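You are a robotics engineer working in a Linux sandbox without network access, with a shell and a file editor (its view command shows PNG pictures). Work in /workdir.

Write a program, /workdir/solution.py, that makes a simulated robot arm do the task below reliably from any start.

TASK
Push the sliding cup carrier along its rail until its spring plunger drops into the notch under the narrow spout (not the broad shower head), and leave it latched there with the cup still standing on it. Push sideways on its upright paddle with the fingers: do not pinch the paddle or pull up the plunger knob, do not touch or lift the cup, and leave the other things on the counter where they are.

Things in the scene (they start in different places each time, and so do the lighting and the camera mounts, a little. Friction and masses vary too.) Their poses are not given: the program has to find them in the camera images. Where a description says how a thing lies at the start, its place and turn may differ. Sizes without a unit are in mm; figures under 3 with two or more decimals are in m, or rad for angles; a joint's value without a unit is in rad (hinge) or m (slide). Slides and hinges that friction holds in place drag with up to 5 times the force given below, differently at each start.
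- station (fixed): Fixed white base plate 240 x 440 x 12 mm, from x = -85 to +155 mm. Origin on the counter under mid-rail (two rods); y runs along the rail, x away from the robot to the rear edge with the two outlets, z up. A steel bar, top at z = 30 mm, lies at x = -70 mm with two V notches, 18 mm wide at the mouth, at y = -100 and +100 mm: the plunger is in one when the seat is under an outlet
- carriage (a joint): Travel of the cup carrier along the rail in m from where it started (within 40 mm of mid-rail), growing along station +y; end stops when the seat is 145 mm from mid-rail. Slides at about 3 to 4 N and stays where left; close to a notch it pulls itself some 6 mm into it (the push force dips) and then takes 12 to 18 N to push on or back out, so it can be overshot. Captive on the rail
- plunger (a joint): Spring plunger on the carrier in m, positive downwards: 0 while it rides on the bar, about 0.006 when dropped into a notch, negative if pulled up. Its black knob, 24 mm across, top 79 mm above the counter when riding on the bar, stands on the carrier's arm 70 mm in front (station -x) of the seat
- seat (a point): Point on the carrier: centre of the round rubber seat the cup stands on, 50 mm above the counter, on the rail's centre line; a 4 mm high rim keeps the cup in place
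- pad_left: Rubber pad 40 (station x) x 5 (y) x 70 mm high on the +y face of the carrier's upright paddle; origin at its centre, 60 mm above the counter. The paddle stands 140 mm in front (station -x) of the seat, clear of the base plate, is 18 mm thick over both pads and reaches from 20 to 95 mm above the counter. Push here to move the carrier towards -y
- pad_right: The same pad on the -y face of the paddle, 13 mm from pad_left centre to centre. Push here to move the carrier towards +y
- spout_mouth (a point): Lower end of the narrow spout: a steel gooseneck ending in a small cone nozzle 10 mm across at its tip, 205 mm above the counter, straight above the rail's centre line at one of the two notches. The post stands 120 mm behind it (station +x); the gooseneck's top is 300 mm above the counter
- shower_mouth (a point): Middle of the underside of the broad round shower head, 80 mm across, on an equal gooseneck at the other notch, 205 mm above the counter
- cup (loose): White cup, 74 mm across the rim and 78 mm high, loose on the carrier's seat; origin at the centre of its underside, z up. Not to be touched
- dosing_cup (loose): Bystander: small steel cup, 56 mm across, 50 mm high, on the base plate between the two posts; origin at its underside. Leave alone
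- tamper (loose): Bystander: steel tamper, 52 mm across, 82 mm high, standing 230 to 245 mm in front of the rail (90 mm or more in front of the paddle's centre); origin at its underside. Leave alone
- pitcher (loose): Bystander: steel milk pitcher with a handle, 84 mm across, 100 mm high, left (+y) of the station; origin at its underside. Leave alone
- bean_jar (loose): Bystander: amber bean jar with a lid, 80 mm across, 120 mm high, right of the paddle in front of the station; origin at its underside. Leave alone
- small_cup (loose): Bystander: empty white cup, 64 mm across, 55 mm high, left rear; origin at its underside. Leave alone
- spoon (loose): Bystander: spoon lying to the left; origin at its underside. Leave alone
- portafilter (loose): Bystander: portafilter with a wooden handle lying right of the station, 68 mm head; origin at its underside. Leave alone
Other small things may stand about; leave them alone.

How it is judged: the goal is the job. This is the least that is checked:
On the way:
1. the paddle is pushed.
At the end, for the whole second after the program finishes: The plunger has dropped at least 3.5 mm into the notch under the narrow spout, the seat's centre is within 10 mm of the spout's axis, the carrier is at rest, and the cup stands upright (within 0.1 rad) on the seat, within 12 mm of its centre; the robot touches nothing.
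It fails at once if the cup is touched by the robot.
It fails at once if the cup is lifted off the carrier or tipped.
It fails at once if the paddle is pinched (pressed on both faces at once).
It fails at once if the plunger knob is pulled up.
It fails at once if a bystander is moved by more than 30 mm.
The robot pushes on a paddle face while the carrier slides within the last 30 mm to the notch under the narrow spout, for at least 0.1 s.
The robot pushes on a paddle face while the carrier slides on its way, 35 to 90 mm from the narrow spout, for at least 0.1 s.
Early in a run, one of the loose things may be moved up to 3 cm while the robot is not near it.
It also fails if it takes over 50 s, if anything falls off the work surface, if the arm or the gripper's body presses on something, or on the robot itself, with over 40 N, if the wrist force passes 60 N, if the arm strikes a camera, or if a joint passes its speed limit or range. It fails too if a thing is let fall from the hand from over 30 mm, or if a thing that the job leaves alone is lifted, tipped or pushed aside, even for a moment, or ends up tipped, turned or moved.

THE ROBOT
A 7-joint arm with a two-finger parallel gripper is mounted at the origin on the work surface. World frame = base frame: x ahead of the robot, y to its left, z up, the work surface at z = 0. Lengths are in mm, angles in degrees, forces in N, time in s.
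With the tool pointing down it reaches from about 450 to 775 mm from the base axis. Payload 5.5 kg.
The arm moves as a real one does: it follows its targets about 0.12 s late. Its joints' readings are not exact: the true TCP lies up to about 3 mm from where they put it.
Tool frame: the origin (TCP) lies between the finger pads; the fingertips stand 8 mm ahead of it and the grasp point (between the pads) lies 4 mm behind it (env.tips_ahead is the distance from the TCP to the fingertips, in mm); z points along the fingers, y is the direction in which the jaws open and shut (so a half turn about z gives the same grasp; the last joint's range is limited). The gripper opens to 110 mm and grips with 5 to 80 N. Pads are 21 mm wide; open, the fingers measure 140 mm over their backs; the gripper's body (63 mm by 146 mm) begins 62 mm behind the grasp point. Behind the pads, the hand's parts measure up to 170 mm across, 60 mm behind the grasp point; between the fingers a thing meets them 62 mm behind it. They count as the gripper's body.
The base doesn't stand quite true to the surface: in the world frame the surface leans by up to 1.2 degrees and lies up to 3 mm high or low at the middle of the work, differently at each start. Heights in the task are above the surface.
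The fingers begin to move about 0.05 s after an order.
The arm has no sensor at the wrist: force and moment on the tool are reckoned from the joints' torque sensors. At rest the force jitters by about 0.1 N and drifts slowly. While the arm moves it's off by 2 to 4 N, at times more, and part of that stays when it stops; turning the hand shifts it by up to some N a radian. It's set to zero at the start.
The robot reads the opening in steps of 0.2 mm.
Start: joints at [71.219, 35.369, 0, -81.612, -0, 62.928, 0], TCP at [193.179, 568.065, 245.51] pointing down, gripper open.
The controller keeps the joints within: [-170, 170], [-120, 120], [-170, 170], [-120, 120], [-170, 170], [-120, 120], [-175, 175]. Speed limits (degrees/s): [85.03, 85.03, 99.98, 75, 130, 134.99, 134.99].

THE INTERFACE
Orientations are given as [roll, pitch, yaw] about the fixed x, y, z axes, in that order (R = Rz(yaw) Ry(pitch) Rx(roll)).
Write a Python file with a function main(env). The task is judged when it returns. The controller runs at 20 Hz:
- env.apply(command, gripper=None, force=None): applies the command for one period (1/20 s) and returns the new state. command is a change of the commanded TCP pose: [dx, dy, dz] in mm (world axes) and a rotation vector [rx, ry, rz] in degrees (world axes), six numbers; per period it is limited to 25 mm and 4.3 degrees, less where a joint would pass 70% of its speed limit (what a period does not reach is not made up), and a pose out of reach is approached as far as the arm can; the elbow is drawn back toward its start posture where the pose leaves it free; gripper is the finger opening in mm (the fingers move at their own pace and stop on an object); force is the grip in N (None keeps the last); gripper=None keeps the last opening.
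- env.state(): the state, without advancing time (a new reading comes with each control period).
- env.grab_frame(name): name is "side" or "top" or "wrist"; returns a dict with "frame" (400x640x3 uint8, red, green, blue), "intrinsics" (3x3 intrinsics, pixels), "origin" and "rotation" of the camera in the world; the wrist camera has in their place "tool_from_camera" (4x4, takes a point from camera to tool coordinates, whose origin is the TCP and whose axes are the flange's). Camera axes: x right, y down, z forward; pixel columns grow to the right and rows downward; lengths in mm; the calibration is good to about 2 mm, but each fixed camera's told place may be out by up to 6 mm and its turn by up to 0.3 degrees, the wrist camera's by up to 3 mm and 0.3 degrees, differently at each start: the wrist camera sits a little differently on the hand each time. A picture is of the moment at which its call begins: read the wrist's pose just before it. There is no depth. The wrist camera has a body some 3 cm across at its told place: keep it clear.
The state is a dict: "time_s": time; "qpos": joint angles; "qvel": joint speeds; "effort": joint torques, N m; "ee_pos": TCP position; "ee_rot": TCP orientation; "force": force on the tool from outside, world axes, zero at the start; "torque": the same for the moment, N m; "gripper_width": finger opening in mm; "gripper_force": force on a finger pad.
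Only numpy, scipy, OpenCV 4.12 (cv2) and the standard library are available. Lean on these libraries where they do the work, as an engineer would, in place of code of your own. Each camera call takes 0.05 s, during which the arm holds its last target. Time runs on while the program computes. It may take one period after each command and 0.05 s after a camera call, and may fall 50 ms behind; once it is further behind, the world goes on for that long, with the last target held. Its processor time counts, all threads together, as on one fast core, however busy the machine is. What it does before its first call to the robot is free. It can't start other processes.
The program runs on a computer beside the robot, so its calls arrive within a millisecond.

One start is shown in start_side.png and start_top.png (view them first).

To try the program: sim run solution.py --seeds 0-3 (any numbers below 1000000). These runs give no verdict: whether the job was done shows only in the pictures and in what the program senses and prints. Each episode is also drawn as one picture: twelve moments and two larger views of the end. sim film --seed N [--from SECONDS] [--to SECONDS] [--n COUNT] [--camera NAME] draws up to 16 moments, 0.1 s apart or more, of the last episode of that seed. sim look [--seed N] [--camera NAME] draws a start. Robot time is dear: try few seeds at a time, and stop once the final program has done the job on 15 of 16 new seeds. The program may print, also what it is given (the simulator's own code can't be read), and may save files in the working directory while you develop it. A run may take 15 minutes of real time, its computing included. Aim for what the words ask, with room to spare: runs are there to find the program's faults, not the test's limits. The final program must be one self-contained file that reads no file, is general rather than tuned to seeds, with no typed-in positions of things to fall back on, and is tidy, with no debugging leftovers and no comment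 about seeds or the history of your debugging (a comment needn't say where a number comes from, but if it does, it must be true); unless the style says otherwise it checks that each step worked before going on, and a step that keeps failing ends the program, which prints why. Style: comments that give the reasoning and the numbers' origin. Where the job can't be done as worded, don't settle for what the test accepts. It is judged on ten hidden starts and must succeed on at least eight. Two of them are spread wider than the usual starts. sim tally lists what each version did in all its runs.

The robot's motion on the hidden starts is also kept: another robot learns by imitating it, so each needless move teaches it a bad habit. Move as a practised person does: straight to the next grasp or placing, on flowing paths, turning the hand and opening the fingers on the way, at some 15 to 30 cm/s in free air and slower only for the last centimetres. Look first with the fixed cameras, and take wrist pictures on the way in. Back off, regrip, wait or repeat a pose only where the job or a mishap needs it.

View /workdir/start_side.png

View /workdir/start_top.png

```bash
cd /workdir; ls -la; sim --help; sim run --help; sim look --help; sim film --help; nproc; python3 -c "import cv2,scipy,matplotlib"
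```

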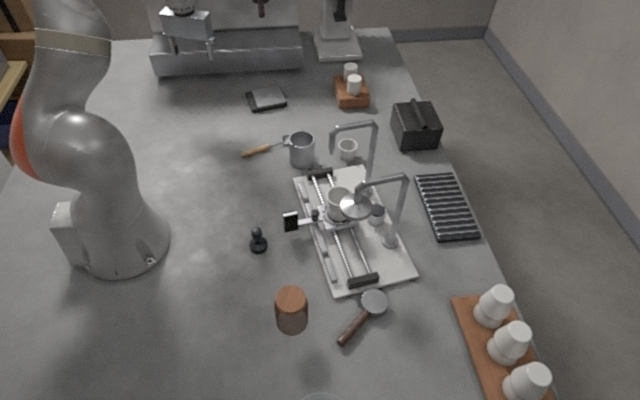

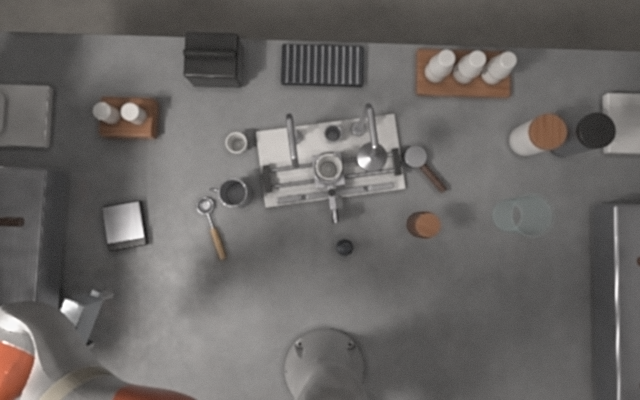

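```text
total 640
drwxr-xr-x  3 agent agent   4096 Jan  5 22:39 .
drwxr-xr-x 23 root  root    4096 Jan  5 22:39 ..
drwxr-xr-x  2 agent agent   4096 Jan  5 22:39 pics
-rw-r--r--  1 agent agent 322999 Jan  1  1970 start_side.png
-rw-r--r--  1 agent agent 316081 Jan  1  1970 start_top.png
usage: sim [-h] {run,look,film,tally} ...

positional arguments:
  {run,look,film,tally}

options:
  -h, --help            show this help message and exit
usage: sim run [-h] [--seeds SEEDS] [--film] program

positional arguments:
  program

options:
  -h, --help     show this help message and exit
  --seeds SEEDS
  --film
usage: sim look [-h] [--seed SEED] [--camera CAMERA]

options:
  -h, --help       show this help message and exit
  --seed SEED
  --camera CAMERA
usage: sim film [-h] [--seed SEED] [--from START] [--to STOP] [--n N]
                [--camera CAMERA]

options:
  -h, --help       show this help message and exit
  --seed SEED
  --from START
  --to STOP
  --n N
  --camera CAMERA
4
Traceback (most recent call last):
  File "<string>", line 1, in <module>
    import cv2,scipy,matplotlib
ModuleNotFoundError: No module named 'matplotlib'
```

```bash
cd /workdir; mkdir -p data; cat > probe.py <<'E'
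import numpy as np, pickle, time
def main(env):
    d={n:env.grab_frame(n) for n in ("top","side","wrist")}
    d['state']=env.state()
    k=int(abs(d['top']['origin'][0]*1000))%1000000
    print(k)
    for n in ("top","side","wrist"):
        print(n,{a:np.round(b,3).tolist() for a,b in d[n].items() if a!='frame'})
    print(d['state'])
    pickle.dump(d,open(f'data/p_{k}.pkl','wb'))
E
sim run probe.py --seeds 0-7; ls data pics; sim tally
```

```text
seed 0: ran (1.45 s)
  peaks (forces smoothed over 0.04 s; joint_speed as a share of its limit): {'wrist_N': 0.02, 'joint_speed': 0.0}
  printed:
    468880
    top {'intrinsics': [[410.973, 0.0, 326.141], [0.0, 410.973, 194.016], [0.0, 0.0, 1.0]], 'origin': [468.881, -3.296, 1278.994], 'rotation': [-176.44, 0.511, -90.422]}
    side {'intrinsics': [[423.703, 0.0, 314.754], [0.0, 423.703, 196.462], [0.0, 0.0, 1.0]], 'origin': [439.972, -746.131, 984.606], 'rotation': [-138.004, -0.16, -7.405]}
    wrist {'intrinsics': [[444.528, 0.0, 323.798], [0.0, 444.528, 198.741], [0.0, 0.0, 1.0]], 'tool_from_camera': [[0.001, 0.958, 0.287, -72.817], [-1.0, 0.001, -0.001, -22.158], [-0.001, -0.287, 0.958, -129.785], [0.0, 0.0, 0.0, 1.0]]}
    {'time_s': 0.15, 'qpos': array([ 7.12183971e+01,  3.53686471e+01,  4.13450781e-04, -8.16117691e+01,
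           -2.32905854e-04,  6.29286906e+01,  5.38583860e-04]), 'qvel': array([-0.01820936,  0.01109005, -0.00796365, -0.00265697,  0.06491368,
            0.03861413, -0.02498353]), 'effort': array([-2.38293737e-01, -6.05812295e+01, -6.53609353e-01,  2.45440087e+01,
           -6.58365790e-01,  3.60774728e-02, -3.97777835e-02]), 'ee_pos': array([193.17818051, 568.06434455, 245.51273473]), 'ee_rot': array([ 1.79999967e+02,  9.08932165e-02, -1.08781699e+02]), 'force': array([-0.00533674,  0.06018909, -0.05543783]), 'torque': array([ 0.0019723 , -0.01167418, -0.00249861]), 'gripper_force': 0.0, 'gripper_width': 110.594}
seed 1: ran (1.45 s)
  peaks (forces smoothed over 0.04 s; joint_speed as a share of its limit): {'wrist_N': 0.04, 'joint_speed': 0.0}
  printed:
    472438
    top {'intrinsics': [[410.973, 0.0, 326.141], [0.0, 410.973, 194.016], [0.0, 0.0, 1.0]], 'origin': [472.438, 22.939, 1298.559], 'rotation': [-176.793, 0.04, -91.156]}
    side {'intrinsics': [[423.703, 0.0, 314.754], [0.0, 423.703, 196.462], [0.0, 0.0, 1.0]], 'origin': [455.862, -719.692, 1006.848], 'rotation': [-139.491, 2.027, -8.916]}
    wrist {'intrinsics': [[444.528, 0.0, 323.798], [0.0, 444.528, 198.741], [0.0, 0.0, 1.0]], 'tool_from_camera': [[0.001, 0.958, 0.287, -72.817], [-1.0, 0.001, -0.001, -22.158], [-0.001, -0.287, 0.958, -129.782], [0.0, 0.0, 0.0, 1.0]]}
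    {'time_s': 0.15, 'qpos': array([ 7.12185875e+01,  3.53687287e+01, -6.41288944e-05, -8.16116766e+01,
           -8.13929394e-04,  6.29279421e+01,  1.85660434e-05]), 'qvel': array([-0.00167604, -0.04538709, -0.0203109 ,  0.01956178, -0.02668879,
            0.02297727,  0.02442894]), 'effort': array([-9.40991466e-01, -5.99919769e+01, -9.45364195e-01,  2.47677676e+01,
           -6.76942222e-01, -2.34220852e-02, -7.56961604e-03]), 'ee_pos': array([193.18437511, 568.06664593, 245.51246213]), 'ee_rot': array([-1.79999238e+02,  9.16525367e-02, -1.08781113e+02]), 'force': array([ 0.06824641, -0.01510717,  0.00428729]), 'torque': array([-0.00444904,  0.00439993, -0.00979539]), 'gripper_force': 0.0, 'gripper_width': 110.594}
seed 2: ran (1.45 s)
  peaks (forces smoothed over 0.04 s; joint_speed as a share of its limit): {'wrist_N': 0.02, 'joint_speed': 0.0}
  printed:
    457779
    top {'intrinsics': [[410.973, 0.0, 326.141], [0.0, 410.973, 194.016], [0.0, 0.0, 1.0]], 'origin': [457.779, 20.397, 1302.13], 'rotation': [-175.908, -0.68, -89.167]}
    side {'intrinsics': [[423.703, 0.0, 314.754], [0.0, 423.703, 196.462], [0.0, 0.0, 1.0]], 'origin': [431.885, -731.028, 1015.274], 'rotation': [-139.792, -0.647, -8.558]}
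    wrist {'intrinsics': [[444.528, 0.0, 323.798], [0.0, 444.528, 198.741], [0.0, 0.0, 1.0]], 'tool_from_camera': [[0.001, 0.958, 0.287, -72.821], [-1.0, 0.001, -0.001, -22.161], [-0.001, -0.287, 0.958, -129.778], [0.0, 0.0, 0.0, 1.0]]}
    {'time_s': 0.15, 'qpos': array([ 7.12188138e+01,  3.53692469e+01,  6.07650150e-05, -8.16120474e+01,
           -2.28083218e-04,  6.29282650e+01, -1.93998916e-04]), 'qvel': array([ 0.0182593 , -0.00086221,  0.0364742 , -0.0097619 , -0.02574511,
           -0.00115907, -0.00062043]), 'effort': array([-1.07030786e-01, -6.07270482e+01, -6.01774849e-01,  2.44754579e+01,
           -6.26983153e-01,  3.44837839e-02,  3.68310568e-02]), 'ee_pos': array([193.1768254 , 568.06335692, 245.50472352]), 'ee_rot': array([-1.79999832e+02,  9.04407627e-02, -1.08780839e+02]), 'force': array([-0.06668064, -0.021983  ,  0.00684637]), 'torque': array([ 0.00352716, -0.00776805,  0.00436727]), 'gripper_force': 0.0, 'gripper_width': 110.594}
seed 3: ran (1.45 s)
  peaks (forces smoothed over 0.04 s; joint_speed as a share of its limit): {'wrist_N': 0.04, 'joint_speed': 0.0}
  printed:
    449547
    top {'intrinsics': [[410.973, 0.0, 326.141], [0.0, 410.973, 194.016], [0.0, 0.0, 1.0]], 'origin': [449.548, 14.177, 1299.997], 'rotation': [-176.679, 0.828, -88.645]}
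    side {'intrinsics': [[423.703, 0.0, 314.754], [0.0, 423.703, 196.462], [0.0, 0.0, 1.0]], 'origin': [399.591, -716.949, 982.038], 'rotation': [-138.88, -1.505, -8.168]}
    wrist {'intrinsics': [[444.528, 0.0, 323.798], [0.0, 444.528, 198.741], [0.0, 0.0, 1.0]], 'tool_from_camera': [[0.001, 0.958, 0.287, -72.818], [-1.0, 0.001, -0.001, -22.159], [-0.001, -0.287, 0.958, -129.783], [0.0, 0.0, 0.0, 1.0]]}
    {'time_s': 0.15, 'qpos': array([ 7.12186724e+01,  3.53692311e+01,  1.71140187e-04, -8.16119763e+01,
            7.95459855e-05,  6.29275590e+01, -2.92093061e-04]), 'qvel': array([ 0.01476202,  0.01720235,  0.03795618,  0.00909996, -0.02506193,
            0.0357153 ,  0.00947466]), 'effort': array([ 9.45054613e-01, -6.06096444e+01, -4.67945292e-02,  2.44823374e+01,
           -6.36997190e-01,  5.99668706e-02, -3.34497127e-02]), 'ee_pos': array([193.17725282, 568.06742883, 245.50533645]), 'ee_rot': array([ 1.79999831e+02,  9.12335578e-02, -1.08780932e+02]), 'force': array([-0.00154418, -0.04508471, -0.12829537]), 'torque': array([ 0.01788526,  0.01496241, -0.00765902]), 'gripper_force': 0.0, 'gripper_width': 110.594}
seed 4: ran (1.45 s)
  peaks (forces smoothed over 0.04 s; joint_speed as a share of its limit): {'wrist_N': 0.02, 'joint_speed': 0.0}
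  printed:
    467304
    top {'intrinsics': [[410.973, 0.0, 326.141], [0.0, 410.973, 194.016], [0.0, 0.0, 1.0]], 'origin': [467.304, 13.011, 1304.784], 'rotation': [-176.293, 0.672, -89.318]}
    side {'intrinsics': [[423.703, 0.0, 314.754], [0.0, 423.703, 196.462], [0.0, 0.0, 1.0]], 'origin': [466.861, -744.327, 1025.826], 'rotation': [-139.452, 0.669, -4.445]}
    wrist {'intrinsics': [[444.528, 0.0, 323.798], [0.0, 444.528, 198.741], [0.0, 0.0, 1.0]], 'tool_from_camera': [[0.001, 0.958, 0.287, -72.815], [-1.0, 0.001, -0.001, -22.158], [-0.001, -0.287, 0.958, -129.781], [0.0, 0.0, 0.0, 1.0]]}
    {'time_s': 0.15, 'qpos': array([ 7.12191099e+01,  3.53686875e+01,  9.03042691e-05, -8.16118964e+01,
           -3.94896129e-05,  6.29279898e+01, -3.20877680e-04]), 'qvel': array([ 0.04905084, -0.01998139,  0.01169665,  0.02553744,  0.01510428,
            0.05536354,  0.01921682]), 'effort': array([-5.83490424e-01, -5.99681947e+01, -7.80733307e-01,  2.47990703e+01,
           -6.65205037e-01,  3.29252026e-03,  3.12539624e-03]), 'ee_pos': array([193.17402728, 568.06815866, 245.51152465]), 'ee_rot': array([ 1.79999983e+02,  9.14263568e-02, -1.08780478e+02]), 'force': array([ 0.1061695 , -0.02914449,  0.10458445]), 'torque': array([-0.01634496,  0.0008229 , -0.01130754]), 'gripper_force': 0.0, 'gripper_width': 110.594}
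seed 5: ran (1.45 s)
  peaks (forces smoothed over 0.04 s; joint_speed as a share of its limit): {'wrist_N': 0.03, 'joint_speed': 0.0}
  printed:
    461362
    top {'intrinsics': [[410.973, 0.0, 326.141], [0.0, 410.973, 194.016], [0.0, 0.0, 1.0]], 'origin': [461.362, 11.22, 1287.801], 'rotation': [-176.728, -0.032, -90.928]}
    side {'intrinsics': [[423.703, 0.0, 314.754], [0.0, 423.703, 196.462], [0.0, 0.0, 1.0]], 'origin': [422.597, -741.347, 996.47], 'rotation': [-137.693, 1.156, -9.387]}
    wrist {'intrinsics': [[444.528, 0.0, 323.798], [0.0, 444.528, 198.741], [0.0, 0.0, 1.0]], 'tool_from_camera': [[0.001, 0.958, 0.287, -72.821], [-1.0, 0.001, -0.001, -22.16], [-0.001, -0.287, 0.958, -129.78], [0.0, 0.0, 0.0, 1.0]]}
    {'time_s': 0.15, 'qpos': array([ 7.12188539e+01,  3.53685095e+01, -7.06818682e-05, -8.16121458e+01,
            1.45987147e-04,  6.29273409e+01, -2.82218983e-04]), 'qvel': array([ 0.00069244,  0.03558557,  0.04975108, -0.00048118, -0.00222523,
            0.02702351,  0.01295935]), 'effort': array([-3.70850079e-01, -6.07772552e+01, -6.88017665e-01,  2.44073266e+01,
           -6.65363298e-01,  4.36388016e-02, -4.46961075e-02]), 'ee_pos': array([193.17776971, 568.0684558 , 245.51183952]), 'ee_rot': array([ 1.79999911e+02,  9.20037811e-02, -1.08780988e+02]), 'force': array([-0.12336368, -0.16752178,  0.09279336]), 'torque': array([-0.02004352, -0.00489866, -0.00430739]), 'gripper_force': 0.0, 'gripper_width': 110.594}
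seed 6: ran (1.45 s)
  peaks (forces smoothed over 0.04 s; joint_speed as a share of its limit): {'wrist_N': 0.07, 'joint_speed': 0.0}
  printed:
    506476
    top {'intrinsics': [[410.973, 0.0, 326.141], [0.0, 410.973, 194.016], [0.0, 0.0, 1.0]], 'origin': [506.477, 2.864, 1293.841], 'rotation': [-178.163, 0.07, -89.27]}
    side {'intrinsics': [[423.703, 0.0, 314.754], [0.0, 423.703, 196.462], [0.0, 0.0, 1.0]], 'origin': [454.102, -738.056, 1004.607], 'rotation': [-138.406, -0.412, -5.293]}
    wrist {'intrinsics': [[444.528, 0.0, 323.798], [0.0, 444.528, 198.741], [0.0, 0.0, 1.0]], 'tool_from_camera': [[0.001, 0.958, 0.287, -72.817], [-1.0, 0.001, -0.001, -22.158], [-0.001, -0.287, 0.958, -129.782], [0.0, 0.0, 0.0, 1.0]]}
    {'time_s': 0.15, 'qpos': array([ 7.12186654e+01,  3.53688112e+01, -2.95943413e-04, -8.16117225e+01,
            1.50923562e-04,  6.29284163e+01,  1.32308743e-04]), 'qvel': array([-0.01822955,  0.01367538, -0.0120539 ,  0.00564949,  0.01528704,
           -0.02401814,  0.00811995]), 'effort': array([-8.96328423e-01, -6.01719574e+01, -9.52305073e-01,  2.46762888e+01,
           -6.91585353e-01,  8.67172437e-03,  3.50501100e-02]), 'ee_pos': array([193.18091532, 568.06485428, 245.51130934]), 'ee_rot': array([-1.79999963e+02,  9.10500956e-02, -1.08781777e+02]), 'force': array([ 0.09321814, -0.00060037, -0.15728162]), 'torque': array([-0.00462324,  0.01121004,  0.00561598]), 'gripper_force': 0.0, 'gripper_width': 110.594}
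seed 7: ran (1.45 s)
  peaks (forces smoothed over 0.04 s; joint_speed as a share of its limit): {'wrist_N': 0.04, 'joint_speed': 0.0}
  printed:
    435719
    top {'intrinsics': [[410.973, 0.0, 326.141], [0.0, 410.973, 194.016], [0.0, 0.0, 1.0]], 'origin': [435.72, -8.728, 1281.828], 'rotation': [-175.118, 1.739, -88.276]}
    side {'intrinsics': [[423.703, 0.0, 314.754], [0.0, 423.703, 196.462], [0.0, 0.0, 1.0]], 'origin': [411.78, -755.703, 998.677], 'rotation': [-137.95, 0.743, -8.565]}
    wrist {'intrinsics': [[444.528, 0.0, 323.798], [0.0, 444.528, 198.741], [0.0, 0.0, 1.0]], 'tool_from_camera': [[0.001, 0.958, 0.287, -72.814], [-1.0, 0.001, -0.001, -22.158], [-0.001, -0.287, 0.958, -129.778], [0.0, 0.0, 0.0, 1.0]]}
    {'time_s': 0.15, 'qpos': array([ 7.12190764e+01,  3.53686259e+01,  7.57312593e-06, -8.16121420e+01,
           -4.06296863e-04,  6.29279532e+01,  4.29702283e-04]), 'qvel': array([-0.00666678, -0.00455021,  0.00310316,  0.03929428, -0.00827495,
            0.03892933,  0.0198735 ]), 'effort': array([ 1.82641832e-01, -6.08297624e+01, -4.78872742e-01,  2.43709036e+01,
           -6.44838304e-01,  1.38446318e-01,  4.59975344e-03]), 'ee_pos': array([193.17607175, 568.0657097 , 245.51063982]), 'ee_rot': array([-1.79999643e+02,  9.12788791e-02, -1.08781162e+02]), 'force': array([-0.07924829, -0.02307888, -0.16331345]), 'torque': array([ 0.01136412,  0.0033901 , -0.0006786 ]), 'gripper_force': 0.0, 'gripper_width': 110.594}
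8 run
data:
p_435719.pkl
p_449547.pkl
p_457779.pkl
p_461362.pkl
p_467304.pkl
p_468880.pkl
p_472438.pkl
p_506476.pkl

pics:
version 1, probe.py: 8 runs, on seeds 0-7; peak wrist force 0 N, highest fall 0 mm, largest shift of a thing to be left alone 0 mm
The program as it stands hasn't run.
```

```bash
cd /workdir; i=0; for k in 468880 472438 457779 449547 467304 461362 506476 435719; do mv data/p_$k.pkl data/s$i.pkl; i=$((i+1)); done
cat > view.py <<'E'
import pickle,cv2,numpy as np
T=[];S=[]
for i in range(8):
    d=pickle.load(open(f'data/s{i}.pkl','rb'))
    T.append(cv2.resize(d['top']['frame'][70:280,200:460,::-1],None,fx=2,fy=2,interpolation=cv2.INTER_CUBIC))
    S.append(cv2.resize(d['side']['frame'][110:320,210:470,::-1],None,fx=2,fy=2,interpolation=cv2.INTER_CUBIC))
cv2.imwrite('pics/T.png',np.vstack([np.hstack(T[:4]),np.hstack(T[4:])]))
cv2.imwrite('pics/S.png',np.vstack([np.hstack(S[:4]),np.hstack(S[4:])]))
d=pickle.load(open(f'data/s0.pkl','rb'))
cv2.imwrite('pics/W.png',d['wrist']['frame'][...,::-1])
cv2.imwrite('pics/Z.png',np.hstack([cv2.resize(d['top']['frame'][70:280,230:430,::-1],None,fx=5,fy=5,interpolation=cv2.INTER_CUBIC),cv2.resize(d['side']['frame'][110:320,240:440,::-1],None,fx=5,fy=5,interpolation=cv2.INTER_CUBIC)]))
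E
python3 view.py; sim look --seed 8; ls pics
```

View /workdir/pics/T.png

View /workdir/pics/S.png

View /workdir/pics/Z.png

View /workdir/pics/W.png

```text
picture: /workdir/pics/look_1.png
S.png
T.png
W.png
Z.png
look_1.png
```

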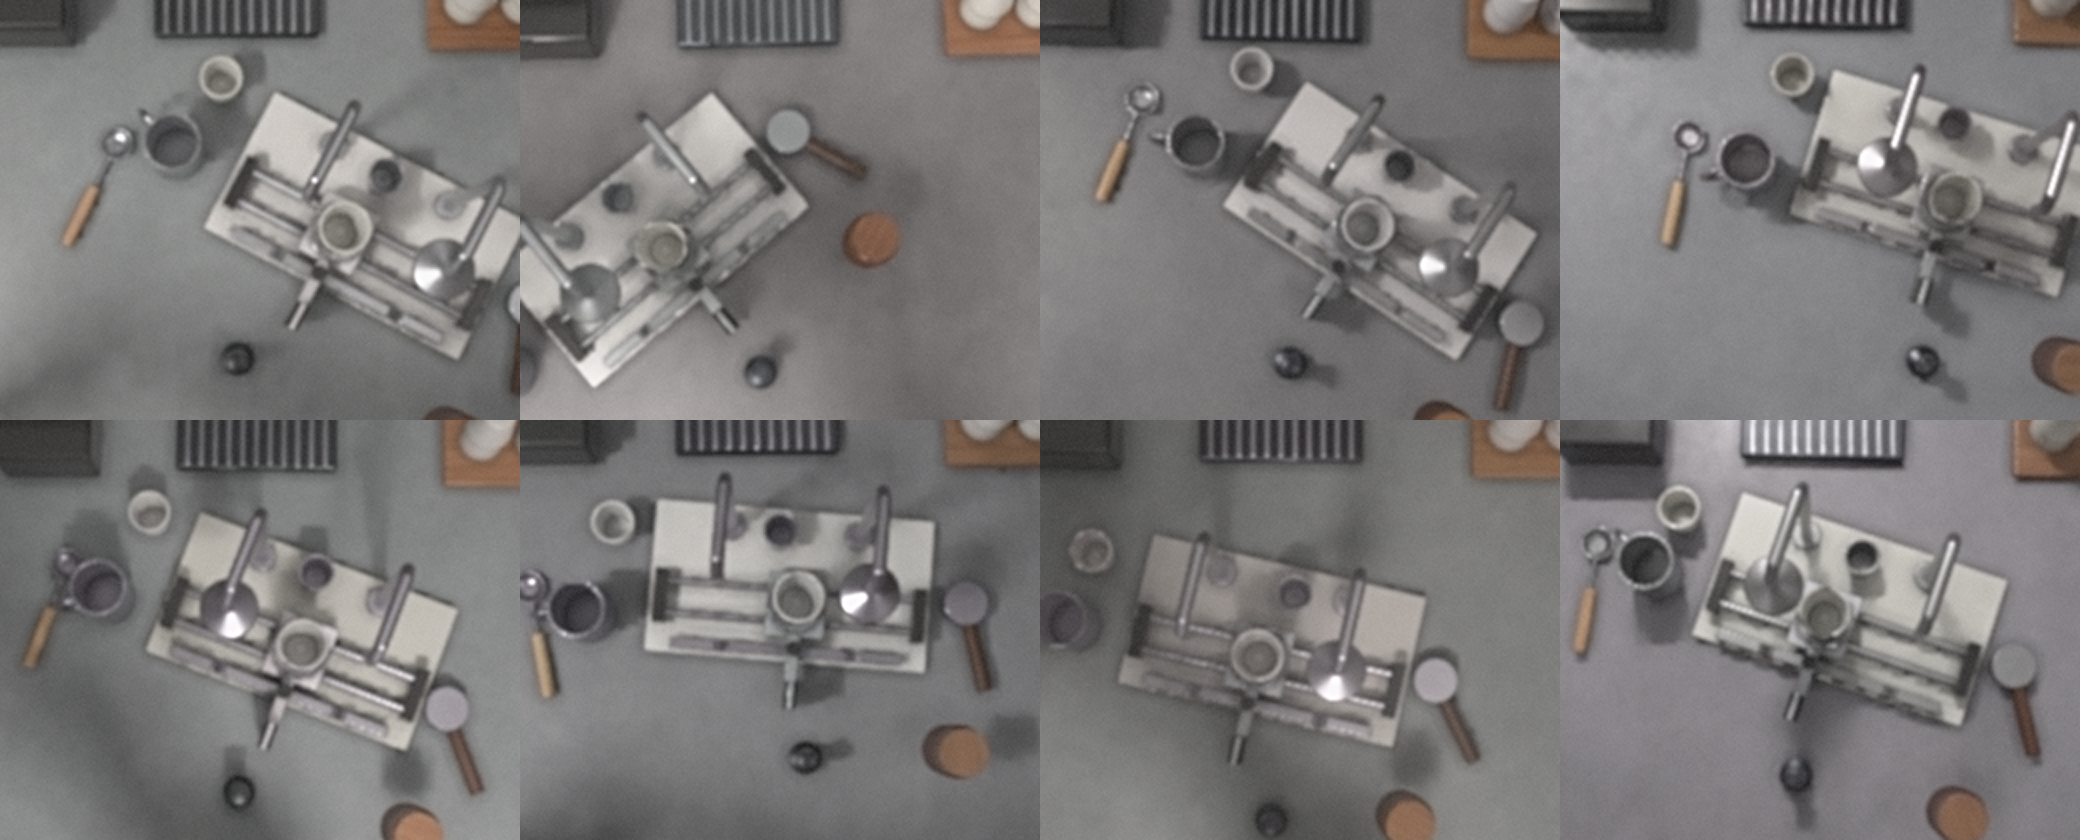

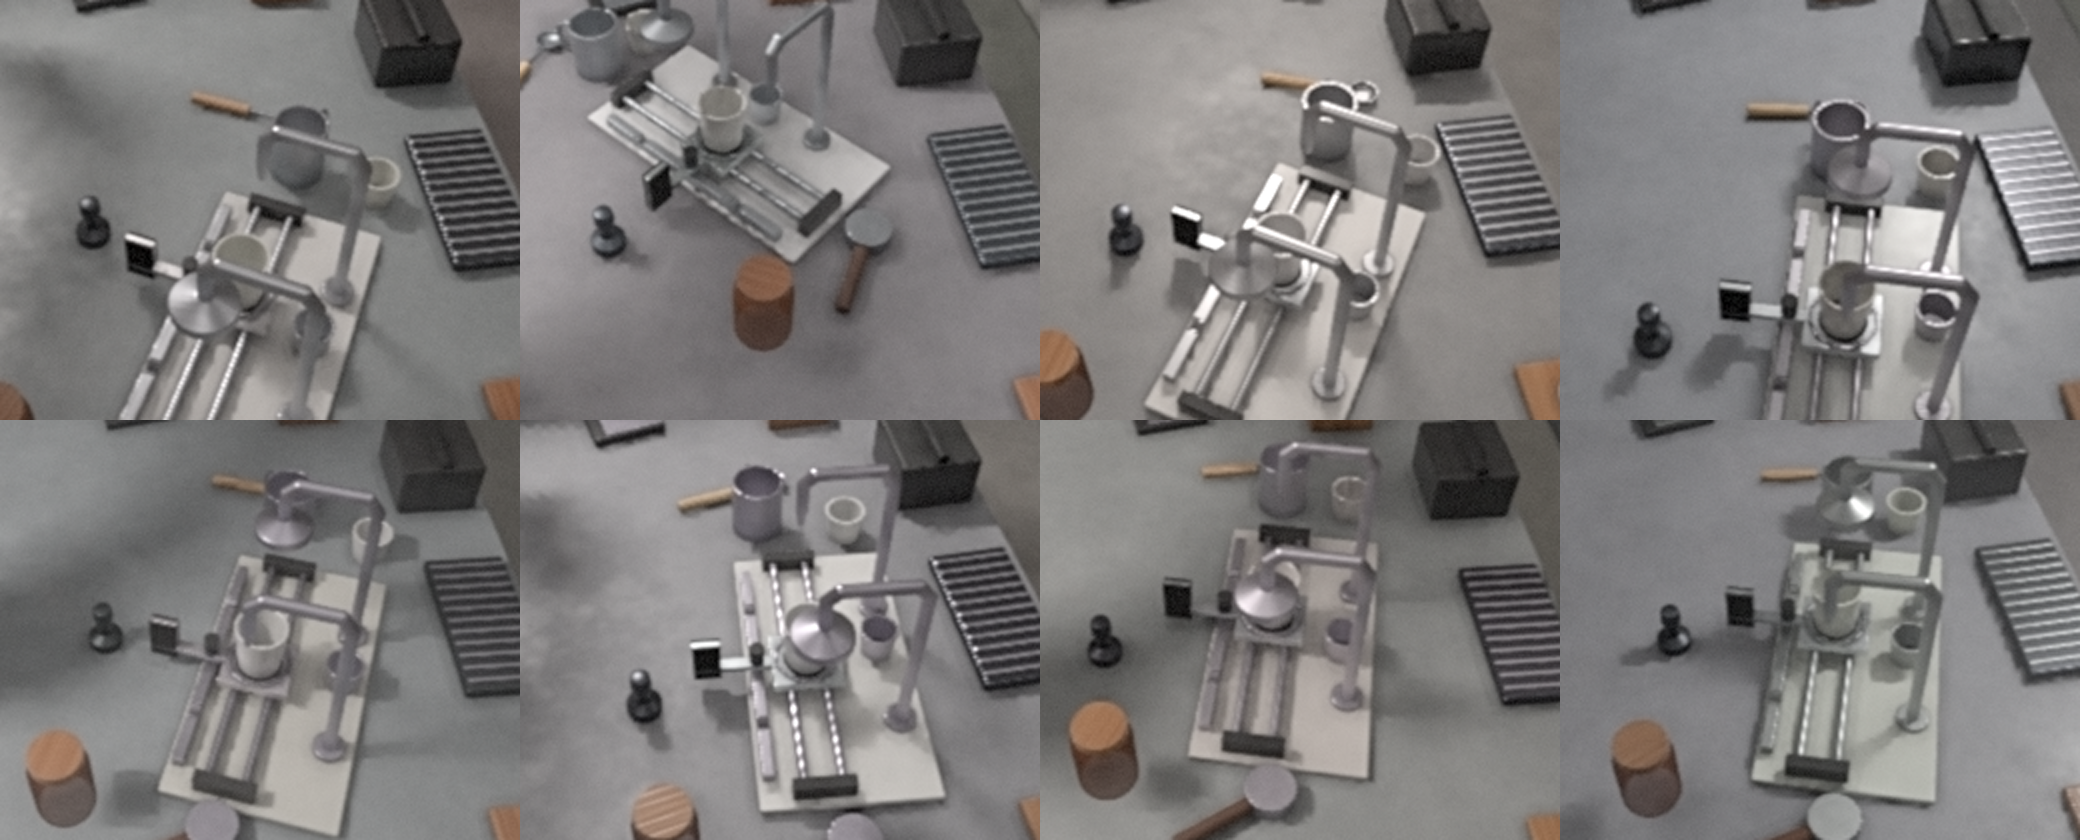

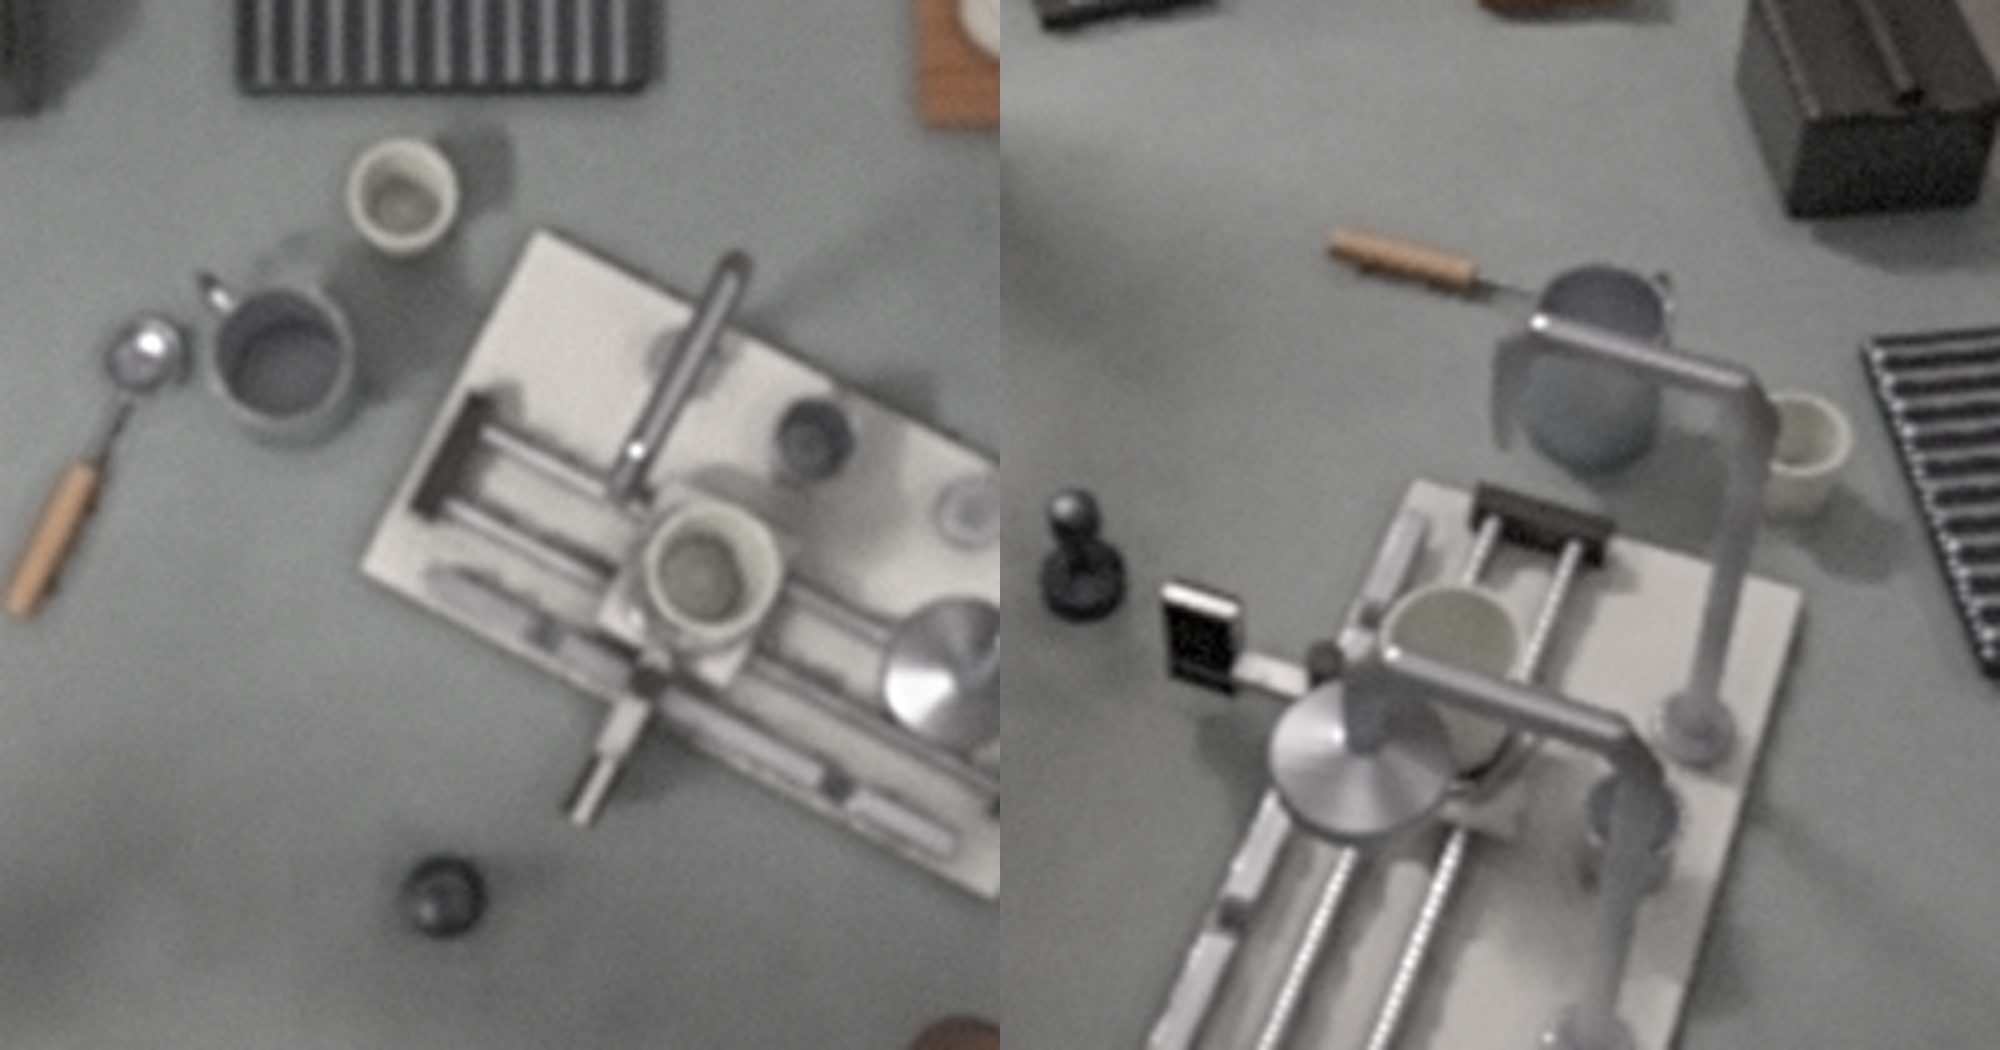

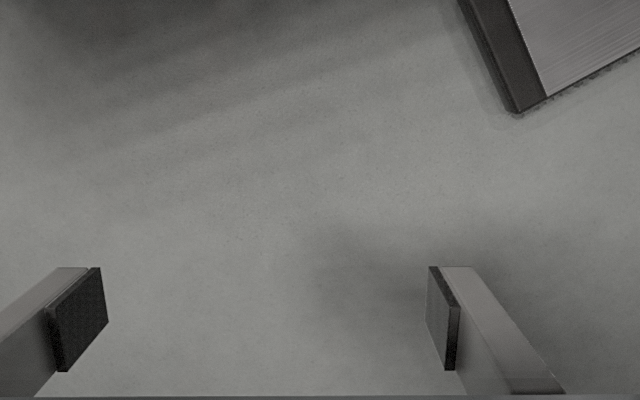

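```bash
cd /workdir; cat > per.py <<'E'
import numpy as np, cv2
from scipy.spatial.transform import Rotation as Rot
from scipy.optimize import least_squares
from scipy.ndimage import map_coordinates
def rpy(a): return Rot.from_euler('xyz',a,degrees=True).as_matrix()
class View:
    def __init__(s,shot,state=None):
        s.K=np.array(shot['intrinsics']); s.rgb=shot['frame']
        if state is None: s.R=rpy(shot['rotation']); s.o=np.array(shot['origin'],float)
        else:
            T=np.array(shot['tool_from_camera']);R=rpy(state['ee_rot']); s.R=R@T[:3,:3]; s.o=state['ee_pos']+R@T[:3,3]
        g=cv2.cvtColor(shot['frame'],cv2.COLOR_RGB2GRAY).astype(np.float32)
        s.g=cv2.GaussianBlur(g,(0,0),0.6)
    def px(s,P):
        c=(P-s.o)@s.R@s.K.T
        return c[...,:2]/c[...,2:]
    def at(s,P):
        u=s.px(P); return map_coordinates(s.g,[u[...,1],u[...,0]],order=1,cval=np.nan)
def W(pose,P):
    return np.asarray(P,float)@rpy([0,0,pose[2]]).T+[pose[0],pose[1],0]
def outline():
    P=[];N=[]
    for x,n in((-85,-1),(155,1)):
        for y in np.arange(-210,211,7): P.append((x,y,12));N.append((n,0,0))
    for n in(-1,1):
        for x in np.arange(-77,150,5): P.append((x,220*n,12));N.append((0,n,0))
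    return np.array(P,float),np.array(N,float)
def coarse(v):
    c=4.;xs=np.arange(200,1100,c);ys=np.arange(-600,600,c)
    G=np.stack([*np.meshgrid(xs,ys,indexing='ij'),np.full((len(xs),len(ys)),12.)],-1)
    L=np.log(v.at(G)+10); gx,gy=[np.nan_to_num(a) for a in np.gradient(L)]
    m=np.hypot(gx,gy)+0.04; gx=(gx/m).astype('f4');gy=(gy/m).astype('f4')
    P,N=outline();best=(-1,)
    for yaw in np.arange(-80,81,2.):
        p=np.rint(W((0,0,yaw),P)/c).astype(int)+70;n=W((0,0,yaw),N)
        sc=0
        for k,g in enumerate((gx,gy)):
            ker=np.zeros((141,141),'f4');np.add.at(ker,(p[:,0],p[:,1]),-n[:,k]/len(P))
            sc=sc+cv2.filter2D(g,-1,ker,borderType=cv2.BORDER_CONSTANT)
        i,j=np.unravel_index(sc.argmax(),sc.shape)
        if sc[i,j]>best[0]:best=(sc[i,j],xs[i],ys[j],yaw)
    return best[0],np.array(best[1:])
def refine(v,pose,spans=(14,6)):
    P,N=outline()
    for sp in spans:
        t=np.arange(-sp,sp+.1,.5)
        Q=P[:,None]+N[:,None]*t[:,None]
        d=np.nan_to_num(v.at(W(pose,Q-2*N[:,None]))-v.at(W(pose,Q+2*N[:,None])))
        k=d.argmax(1);ok=(d.max(1)>6)&(k>0)&(k<len(t)-1)
        E=W(pose,Q[np.arange(len(P)),k])
        f=lambda p:((E-W(p,P))*W((0,0,p[2]),N)).sum(1)
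        r=least_squares(lambda p:f(p)[ok],pose,loss='cauchy',f_scale=1.5);pose=r.x
    res=f(pose)
    return pose,np.mean(ok&(abs(res)<3)),[np.median(res[ok&(N@n>.5)]).round(1) for n in([-1,0,0],[1,0,0],[0,-1,0],[0,1,0])]
def rect(v,pose,z,sc=1.):
    xs=np.arange(180,-280,-1/sc);ys=np.arange(260,-300,-1/sc)
    G=np.stack([*np.meshgrid(xs,ys,indexing='ij'),np.full((len(xs),len(ys)),z)],-1)
    u=v.px(W(pose,G)).astype('f4');return cv2.remap(v.rgb[...,::-1].copy(),u[...,0],u[...,1],cv2.INTER_CUBIC)
if __name__=='__main__':
    import pickle,time
    np.set_printoptions(precision=2,suppress=True,legacy='1.25')
    T=[]
    for i in range(8):
        d=pickle.load(open(f'data/s{i}.pkl','rb'));t=View(d['top']);s=View(d['side'])
        t0=time.process_time();sc,p=coarse(t);t1=time.process_time()
        a=refine(t,p);b=refine(s,a[0],(22,10,6))
        print(i,round(sc,2),round(t1-t0,2),a,b,[np.hypot(*W(a[0],[-148,y,0])[:2]).round() for y in(-80,0,80)])
        T.append(rect(t,a[0],60))
    cv2.imwrite('pics/T.png',np.vstack([np.hstack(T[:4]),np.hstack(T[4:])]))
E
python3 per.py
```

View /workdir/pics/T.png

View /workdir/pics/look_1.png

```text
0 0.65 1.09 (array([ 553.18, -149.07,  -28.1 ]), 0.8598130841121495, [-0.1, 0.1, -0.7, -0.5]) (array([ 545.99, -152.94,  -27.72]), 0.8551401869158879, [-0.5, -0.5, 0.3, 1.0]) [413.0, 430.0, 460.0]
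1 0.73 0.99 (array([537.42, 187.88,  38.91]), 0.9439252336448598, [-0.1, -0.1, 0.2, 0.1]) (array([542.27, 170.4 ,  38.5 ]), 0.8037383177570093, [-1.0, -1.1, 0.2, 0.5]) [474.0, 433.0, 404.0]
2 0.72 0.84 (array([ 568.91, -111.33,  -32.81]), 0.9018691588785047, [0.4, 0.1, -0.0, 0.0]) (array([ 567.7 , -110.98,  -32.35]), 0.7757009345794392, [-1.5, -0.5, 0.5, 2.5]) [413.0, 446.0, 489.0]
3 0.44 0.76 (array([ 599.61, -159.9 ,  -16.12]), 0.677570093457944, [0.4, 0.1, -0.5, -0.0]) (array([ 598.97, -159.89,  -15.89]), 0.6074766355140186, [-1.8, -0.2, -0.5, -0.5]) [477.0, 473.0, 481.0]
4 0.54 0.99 (array([579.96, -34.68, -20.46]), 0.8130841121495327, [-0.5, -0.5, -1.1, -1.4]) (array([580.73, -34.73, -20.07]), 0.7710280373831776, [0.5, 0.5, -0.5, -2.0]) [417.0, 442.0, 478.0]
5 0.74 0.76 (array([629.2 , -16.  ,  -5.61]), 0.9485981308411215, [-0.5, -0.5, -1.0, -0.5]) (array([629.44, -19.68,  -5.28]), 0.677570093457944, [0.0, -0.0, -0.3, 4.6]) [481.0, 482.0, 496.0]
6 0.57 1.05 (array([558.11,  45.21, -12.47]), 0.794392523364486, [-1.0, -0.5, -0.6, -0.4]) (array([563.15,  52.19, -12.79]), 0.7897196261682243, [0.5, 0.0, -0.0, -0.5]) [396.0, 421.0, 458.0]
7 0.59 1.14 (array([606.95,  -9.76, -17.38]), 0.7990654205607477, [0.0, 0.0, -0.5, -0.5]) (array([603.46,  -8.09, -17.15]), 0.5887850467289719, [-0.0, 0.0, -0.2, 4.7]) [444.0, 467.0, 502.0]
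```

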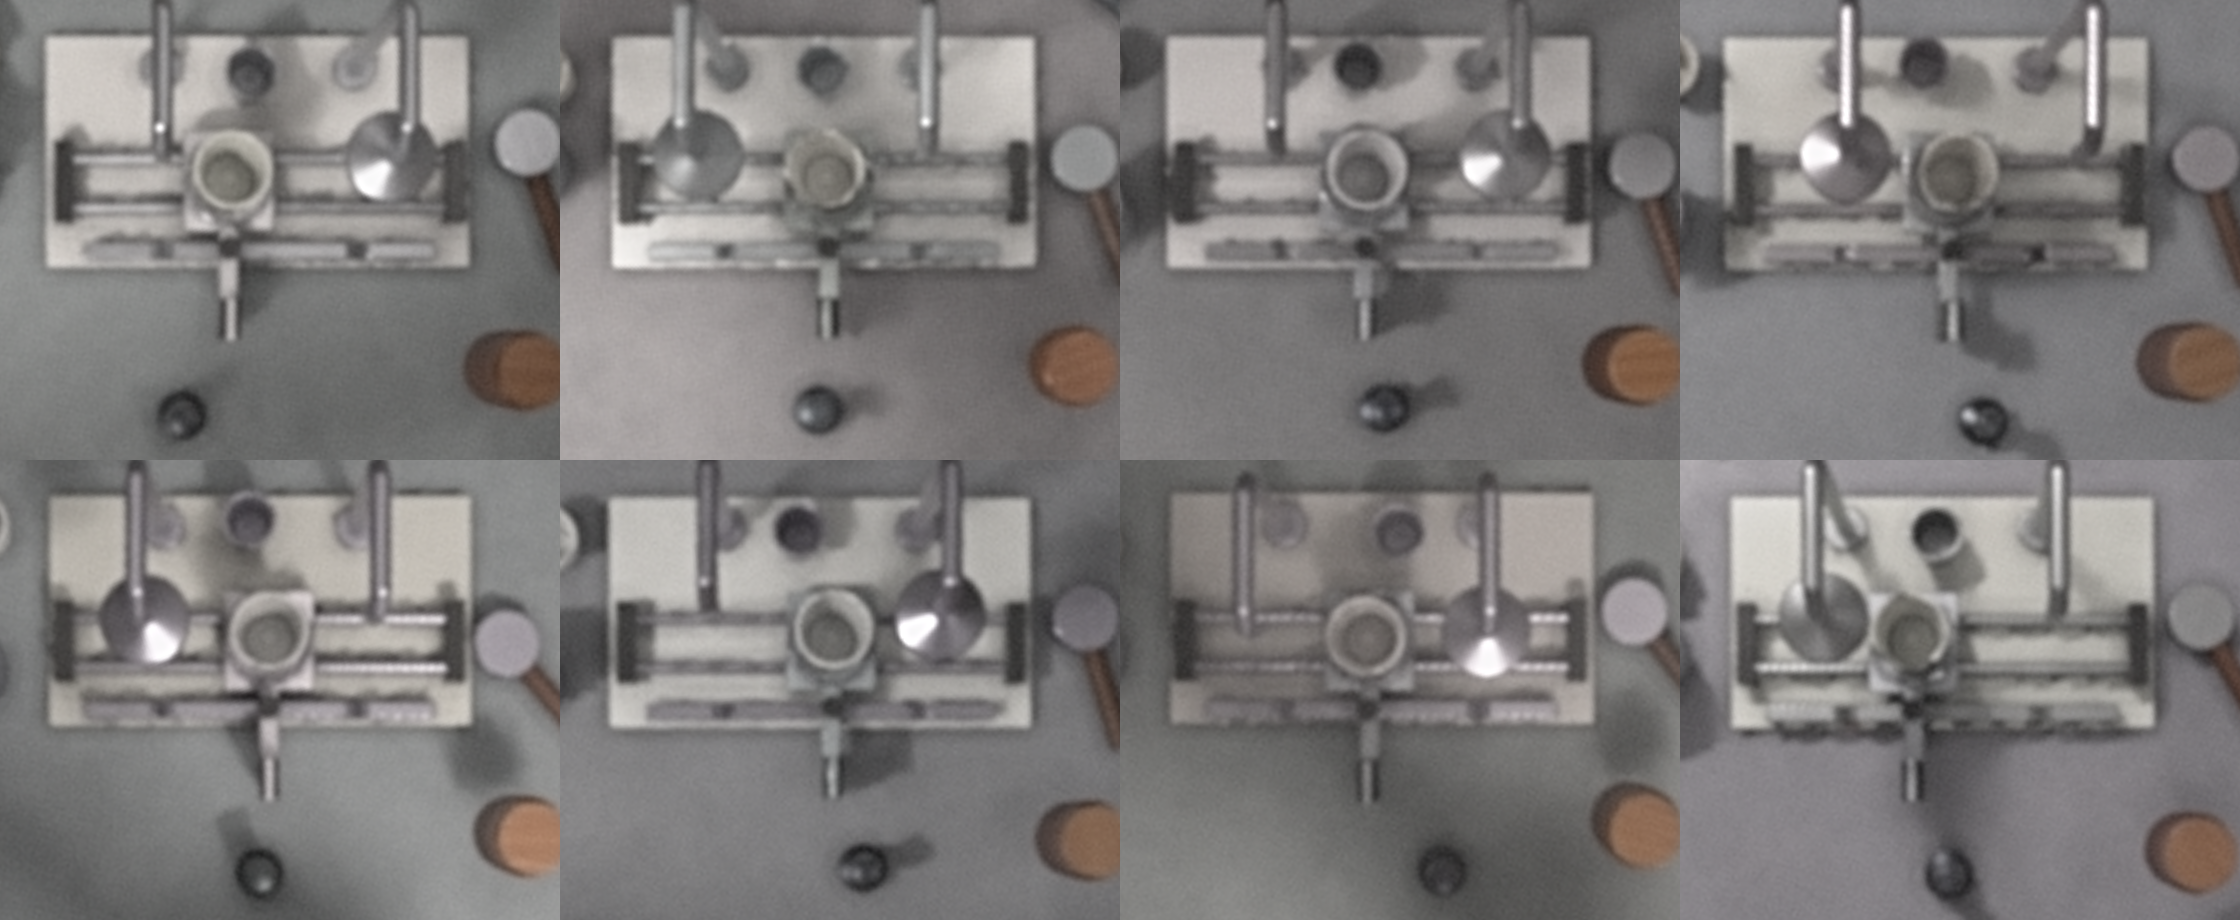

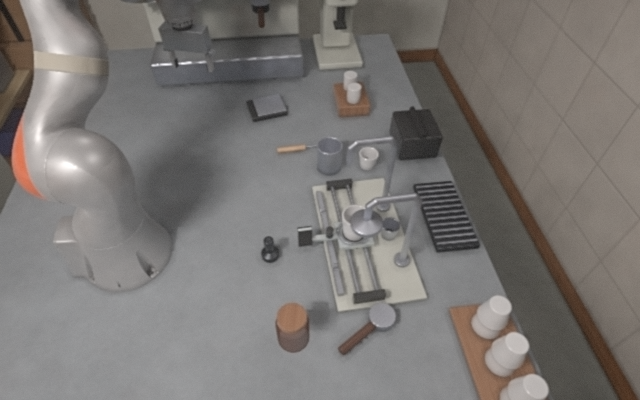

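```bash
cd /workdir; cat > per2.py <<'E'
from per import *
import pickle
np.set_printoptions(precision=2,suppress=True,legacy='1.25')
def ring(v,pose,C,r):
    a=np.linspace(0,2*np.pi,60,endpoint=False)
    n=np.c_[np.cos(a),np.sin(a),0*a];t=np.c_[-np.sin(a),np.cos(a),0*a]
    P=np.asarray(C,float)[...,None,:]+r*n
    d=lambda e:np.nan_to_num(v.at(W(pose,P+2*e))-v.at(W(pose,P-2*e)))
    dn,dt=d(n),d(t)
    return ((dn**2-dt**2)/(dn**2+dt**2+25)).mean(-1)
def seg(a,b,n,k=8): return np.linspace(a,b,k),np.tile(n,(k,1))
def edges(v,pose,E,ys):
    P=np.vstack([e[0] for e in E])+ys[:,None,None]*[0,1,0];N=np.vstack([e[1] for e in E])
    a,b=v.at(W(pose,P+2.5*N)),v.at(W(pose,P-2.5*N))
    return np.nanmean((a-b)/(a+b+10),1)
S=[]
for i in range(8):
    d=pickle.load(open(f'data/s{i}.pkl','rb'));t=View(d['top']);s=View(d['side'])
    a=refine(t,coarse(t)[1])[0];b=refine(s,a,(22,10,6))[0]
    print(i)
    for v,p in((t,a),(s,b)): print('  shower',[ring(v,p,[[0,y,z] for z in(200,205,210,215,220)],40) for y in(100,-100)])
    ys=np.arange(-70,70,.5)
    an=np.linspace(0,6.28,16,endpoint=False);n=np.c_[np.cos(an),np.sin(an),0*an]
    knob=(np.array([-70,0,79])+12*n,n)
    top=[seg((-157,4,95),(-123,4,95),(0,-1,0)),seg((-157,-4,95),(-123,-4,95),(0,1,0))]
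    face=[seg((-160,-9,30),(-160,-9,90),(-1,0,0)),seg((-120,-9,30),(-120,-9,90),(1,0,0)),seg((-157,-4,95),(-123,-4,95),(0,1,0)),seg((-157,-9,25),(-123,-9,25),(0,0,-1))]
    for nm,sc in (('knob',edges(t,a,[knob],ys)),('top',edges(t,a,top,ys)),('face',edges(s,b,face,ys)),('rim',ring(t,a,np.c_[0*ys,ys,0*ys+128],38))):
        k=sc.argmax();print('  ',nm,ys[k],sc[k].round(2),sc[abs(ys-ys[k])>10].max().round(2),end='')
    print()
    u=s.px(W(b,[-110,0,60])).astype(int)
    S.append(cv2.resize(s.rgb[u[1]-35:u[1]+35,u[0]-35:u[0]+35,::-1],None,fx=7,fy=7,interpolation=cv2.INTER_CUBIC))
cv2.imwrite('pics/S.png',np.vstack([np.hstack(S[:4]),np.hstack(S[4:])]))
E
python3 per2.py
```

```text
0
  shower [array([-0.04, -0.03, -0.03, -0.06, -0.08], dtype=float32), array([0.14, 0.24, 0.31, 0.41, 0.49], dtype=float32)]
  shower [array([-0.09, -0.04, -0.06, -0.07, -0.05], dtype=float32), array([0.14, 0.31, 0.49, 0.6 , 0.5 ], dtype=float32)]
   knob 31.0 0.12 0.06   top 31.0 0.23 0.05   face 33.5 0.28 0.12   rim 31.0 0.82 0.52
1
  shower [array([0.31, 0.32, 0.3 , 0.31, 0.28], dtype=float32), array([-0.08, -0.07, -0.06, -0.06, -0.06], dtype=float32)]
  shower [array([0.33, 0.12, 0.11, 0.33, 0.44], dtype=float32), array([-0.09, -0.08, -0.09, -0.13, -0.  ], dtype=float32)]
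   knob -8.5 0.13 0.05   top -9.0 0.19 0.08   face -9.5 0.22 0.07   rim -8.0 0.38 0.21
2
  shower [array([-0.07, -0.09, -0.11, -0.1 , -0.09], dtype=float32), array([0.11, 0.21, 0.31, 0.4 , 0.48], dtype=float32)]
  shower [array([-0.13, -0.04,  0.02,  0.05,  0.02], dtype=float32), array([0.15, 0.33, 0.42, 0.42, 0.29], dtype=float32)]
   knob 16.5 0.13 0.06   top 16.0 0.18 0.02   face 17.5 0.25 0.13   rim 16.0 0.91 0.45
3
  shower [array([0.58, 0.6 , 0.6 , 0.56, 0.5 ], dtype=float32), array([-0.09, -0.12, -0.13, -0.11, -0.1 ], dtype=float32)]
  shower [array([0.31, 0.37, 0.36, 0.53, 0.35], dtype=float32), array([0.18, 0.17, 0.26, 0.19, 0.17], dtype=float32)]
   knob -12.0 0.13 0.07   top -8.5 0.2 0.04   face -11.5 0.3 0.21   rim 5.5 0.58 0.45
4
  shower [array([0.21, 0.3 , 0.38, 0.44, 0.48], dtype=float32), array([-0.19, -0.19, -0.2 , -0.21, -0.19], dtype=float32)]
  shower [array([0.19, 0.16, 0.2 , 0.28, 0.37], dtype=float32), array([ 0.05,  0.03, -0.03, -0.07, -0.09], dtype=float32)]
   knob -7.5 0.08 0.02   top -8.0 0.19 0.04   face -8.0 0.15 0.09   rim -6.5 0.83 0.52
5
  shower [array([-0.19, -0.2 , -0.19, -0.17, -0.15], dtype=float32), array([0.2 , 0.28, 0.35, 0.41, 0.46], dtype=float32)]
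  shower [array([-0.1 , -0.12, -0.14, -0.15, -0.12], dtype=float32), array([0.26, 0.42, 0.55, 0.64, 0.61], dtype=float32)]
   knob -13.5 0.12 0.07   top -12.0 0.19 0.03   face -12.0 0.26 0.19   rim -12.0 0.9 0.49
6
  shower [array([0.07, 0.06, 0.02, 0.03, 0.02], dtype=float32), array([0.33, 0.32, 0.32, 0.31, 0.3 ], dtype=float32)]
  shower [array([ 0.24,  0.15,  0.19,  0.1 , -0.06], dtype=float32), array([0.36, 0.33, 0.33, 0.68, 0.64], dtype=float32)]
   knob 12.5 0.09 0.02   top 11.5 0.18 0.05   face 13.5 0.23 0.17   rim 10.5 0.9 0.42
7
  shower [array([0.56, 0.6 , 0.6 , 0.49, 0.33], dtype=float32), array([-0.09, -0.07, -0.09, -0.12, -0.13], dtype=float32)]
  shower [array([0.13, 0.2 , 0.24, 0.44, 0.5 ], dtype=float32), array([0.18, 0.16, 0.18, 0.26, 0.22], dtype=float32)]
   knob 26.0 0.11 0.05   top 26.0 0.21 0.05   face 32.5 0.23 0.14   rim 18.5 0.48 0.37
```

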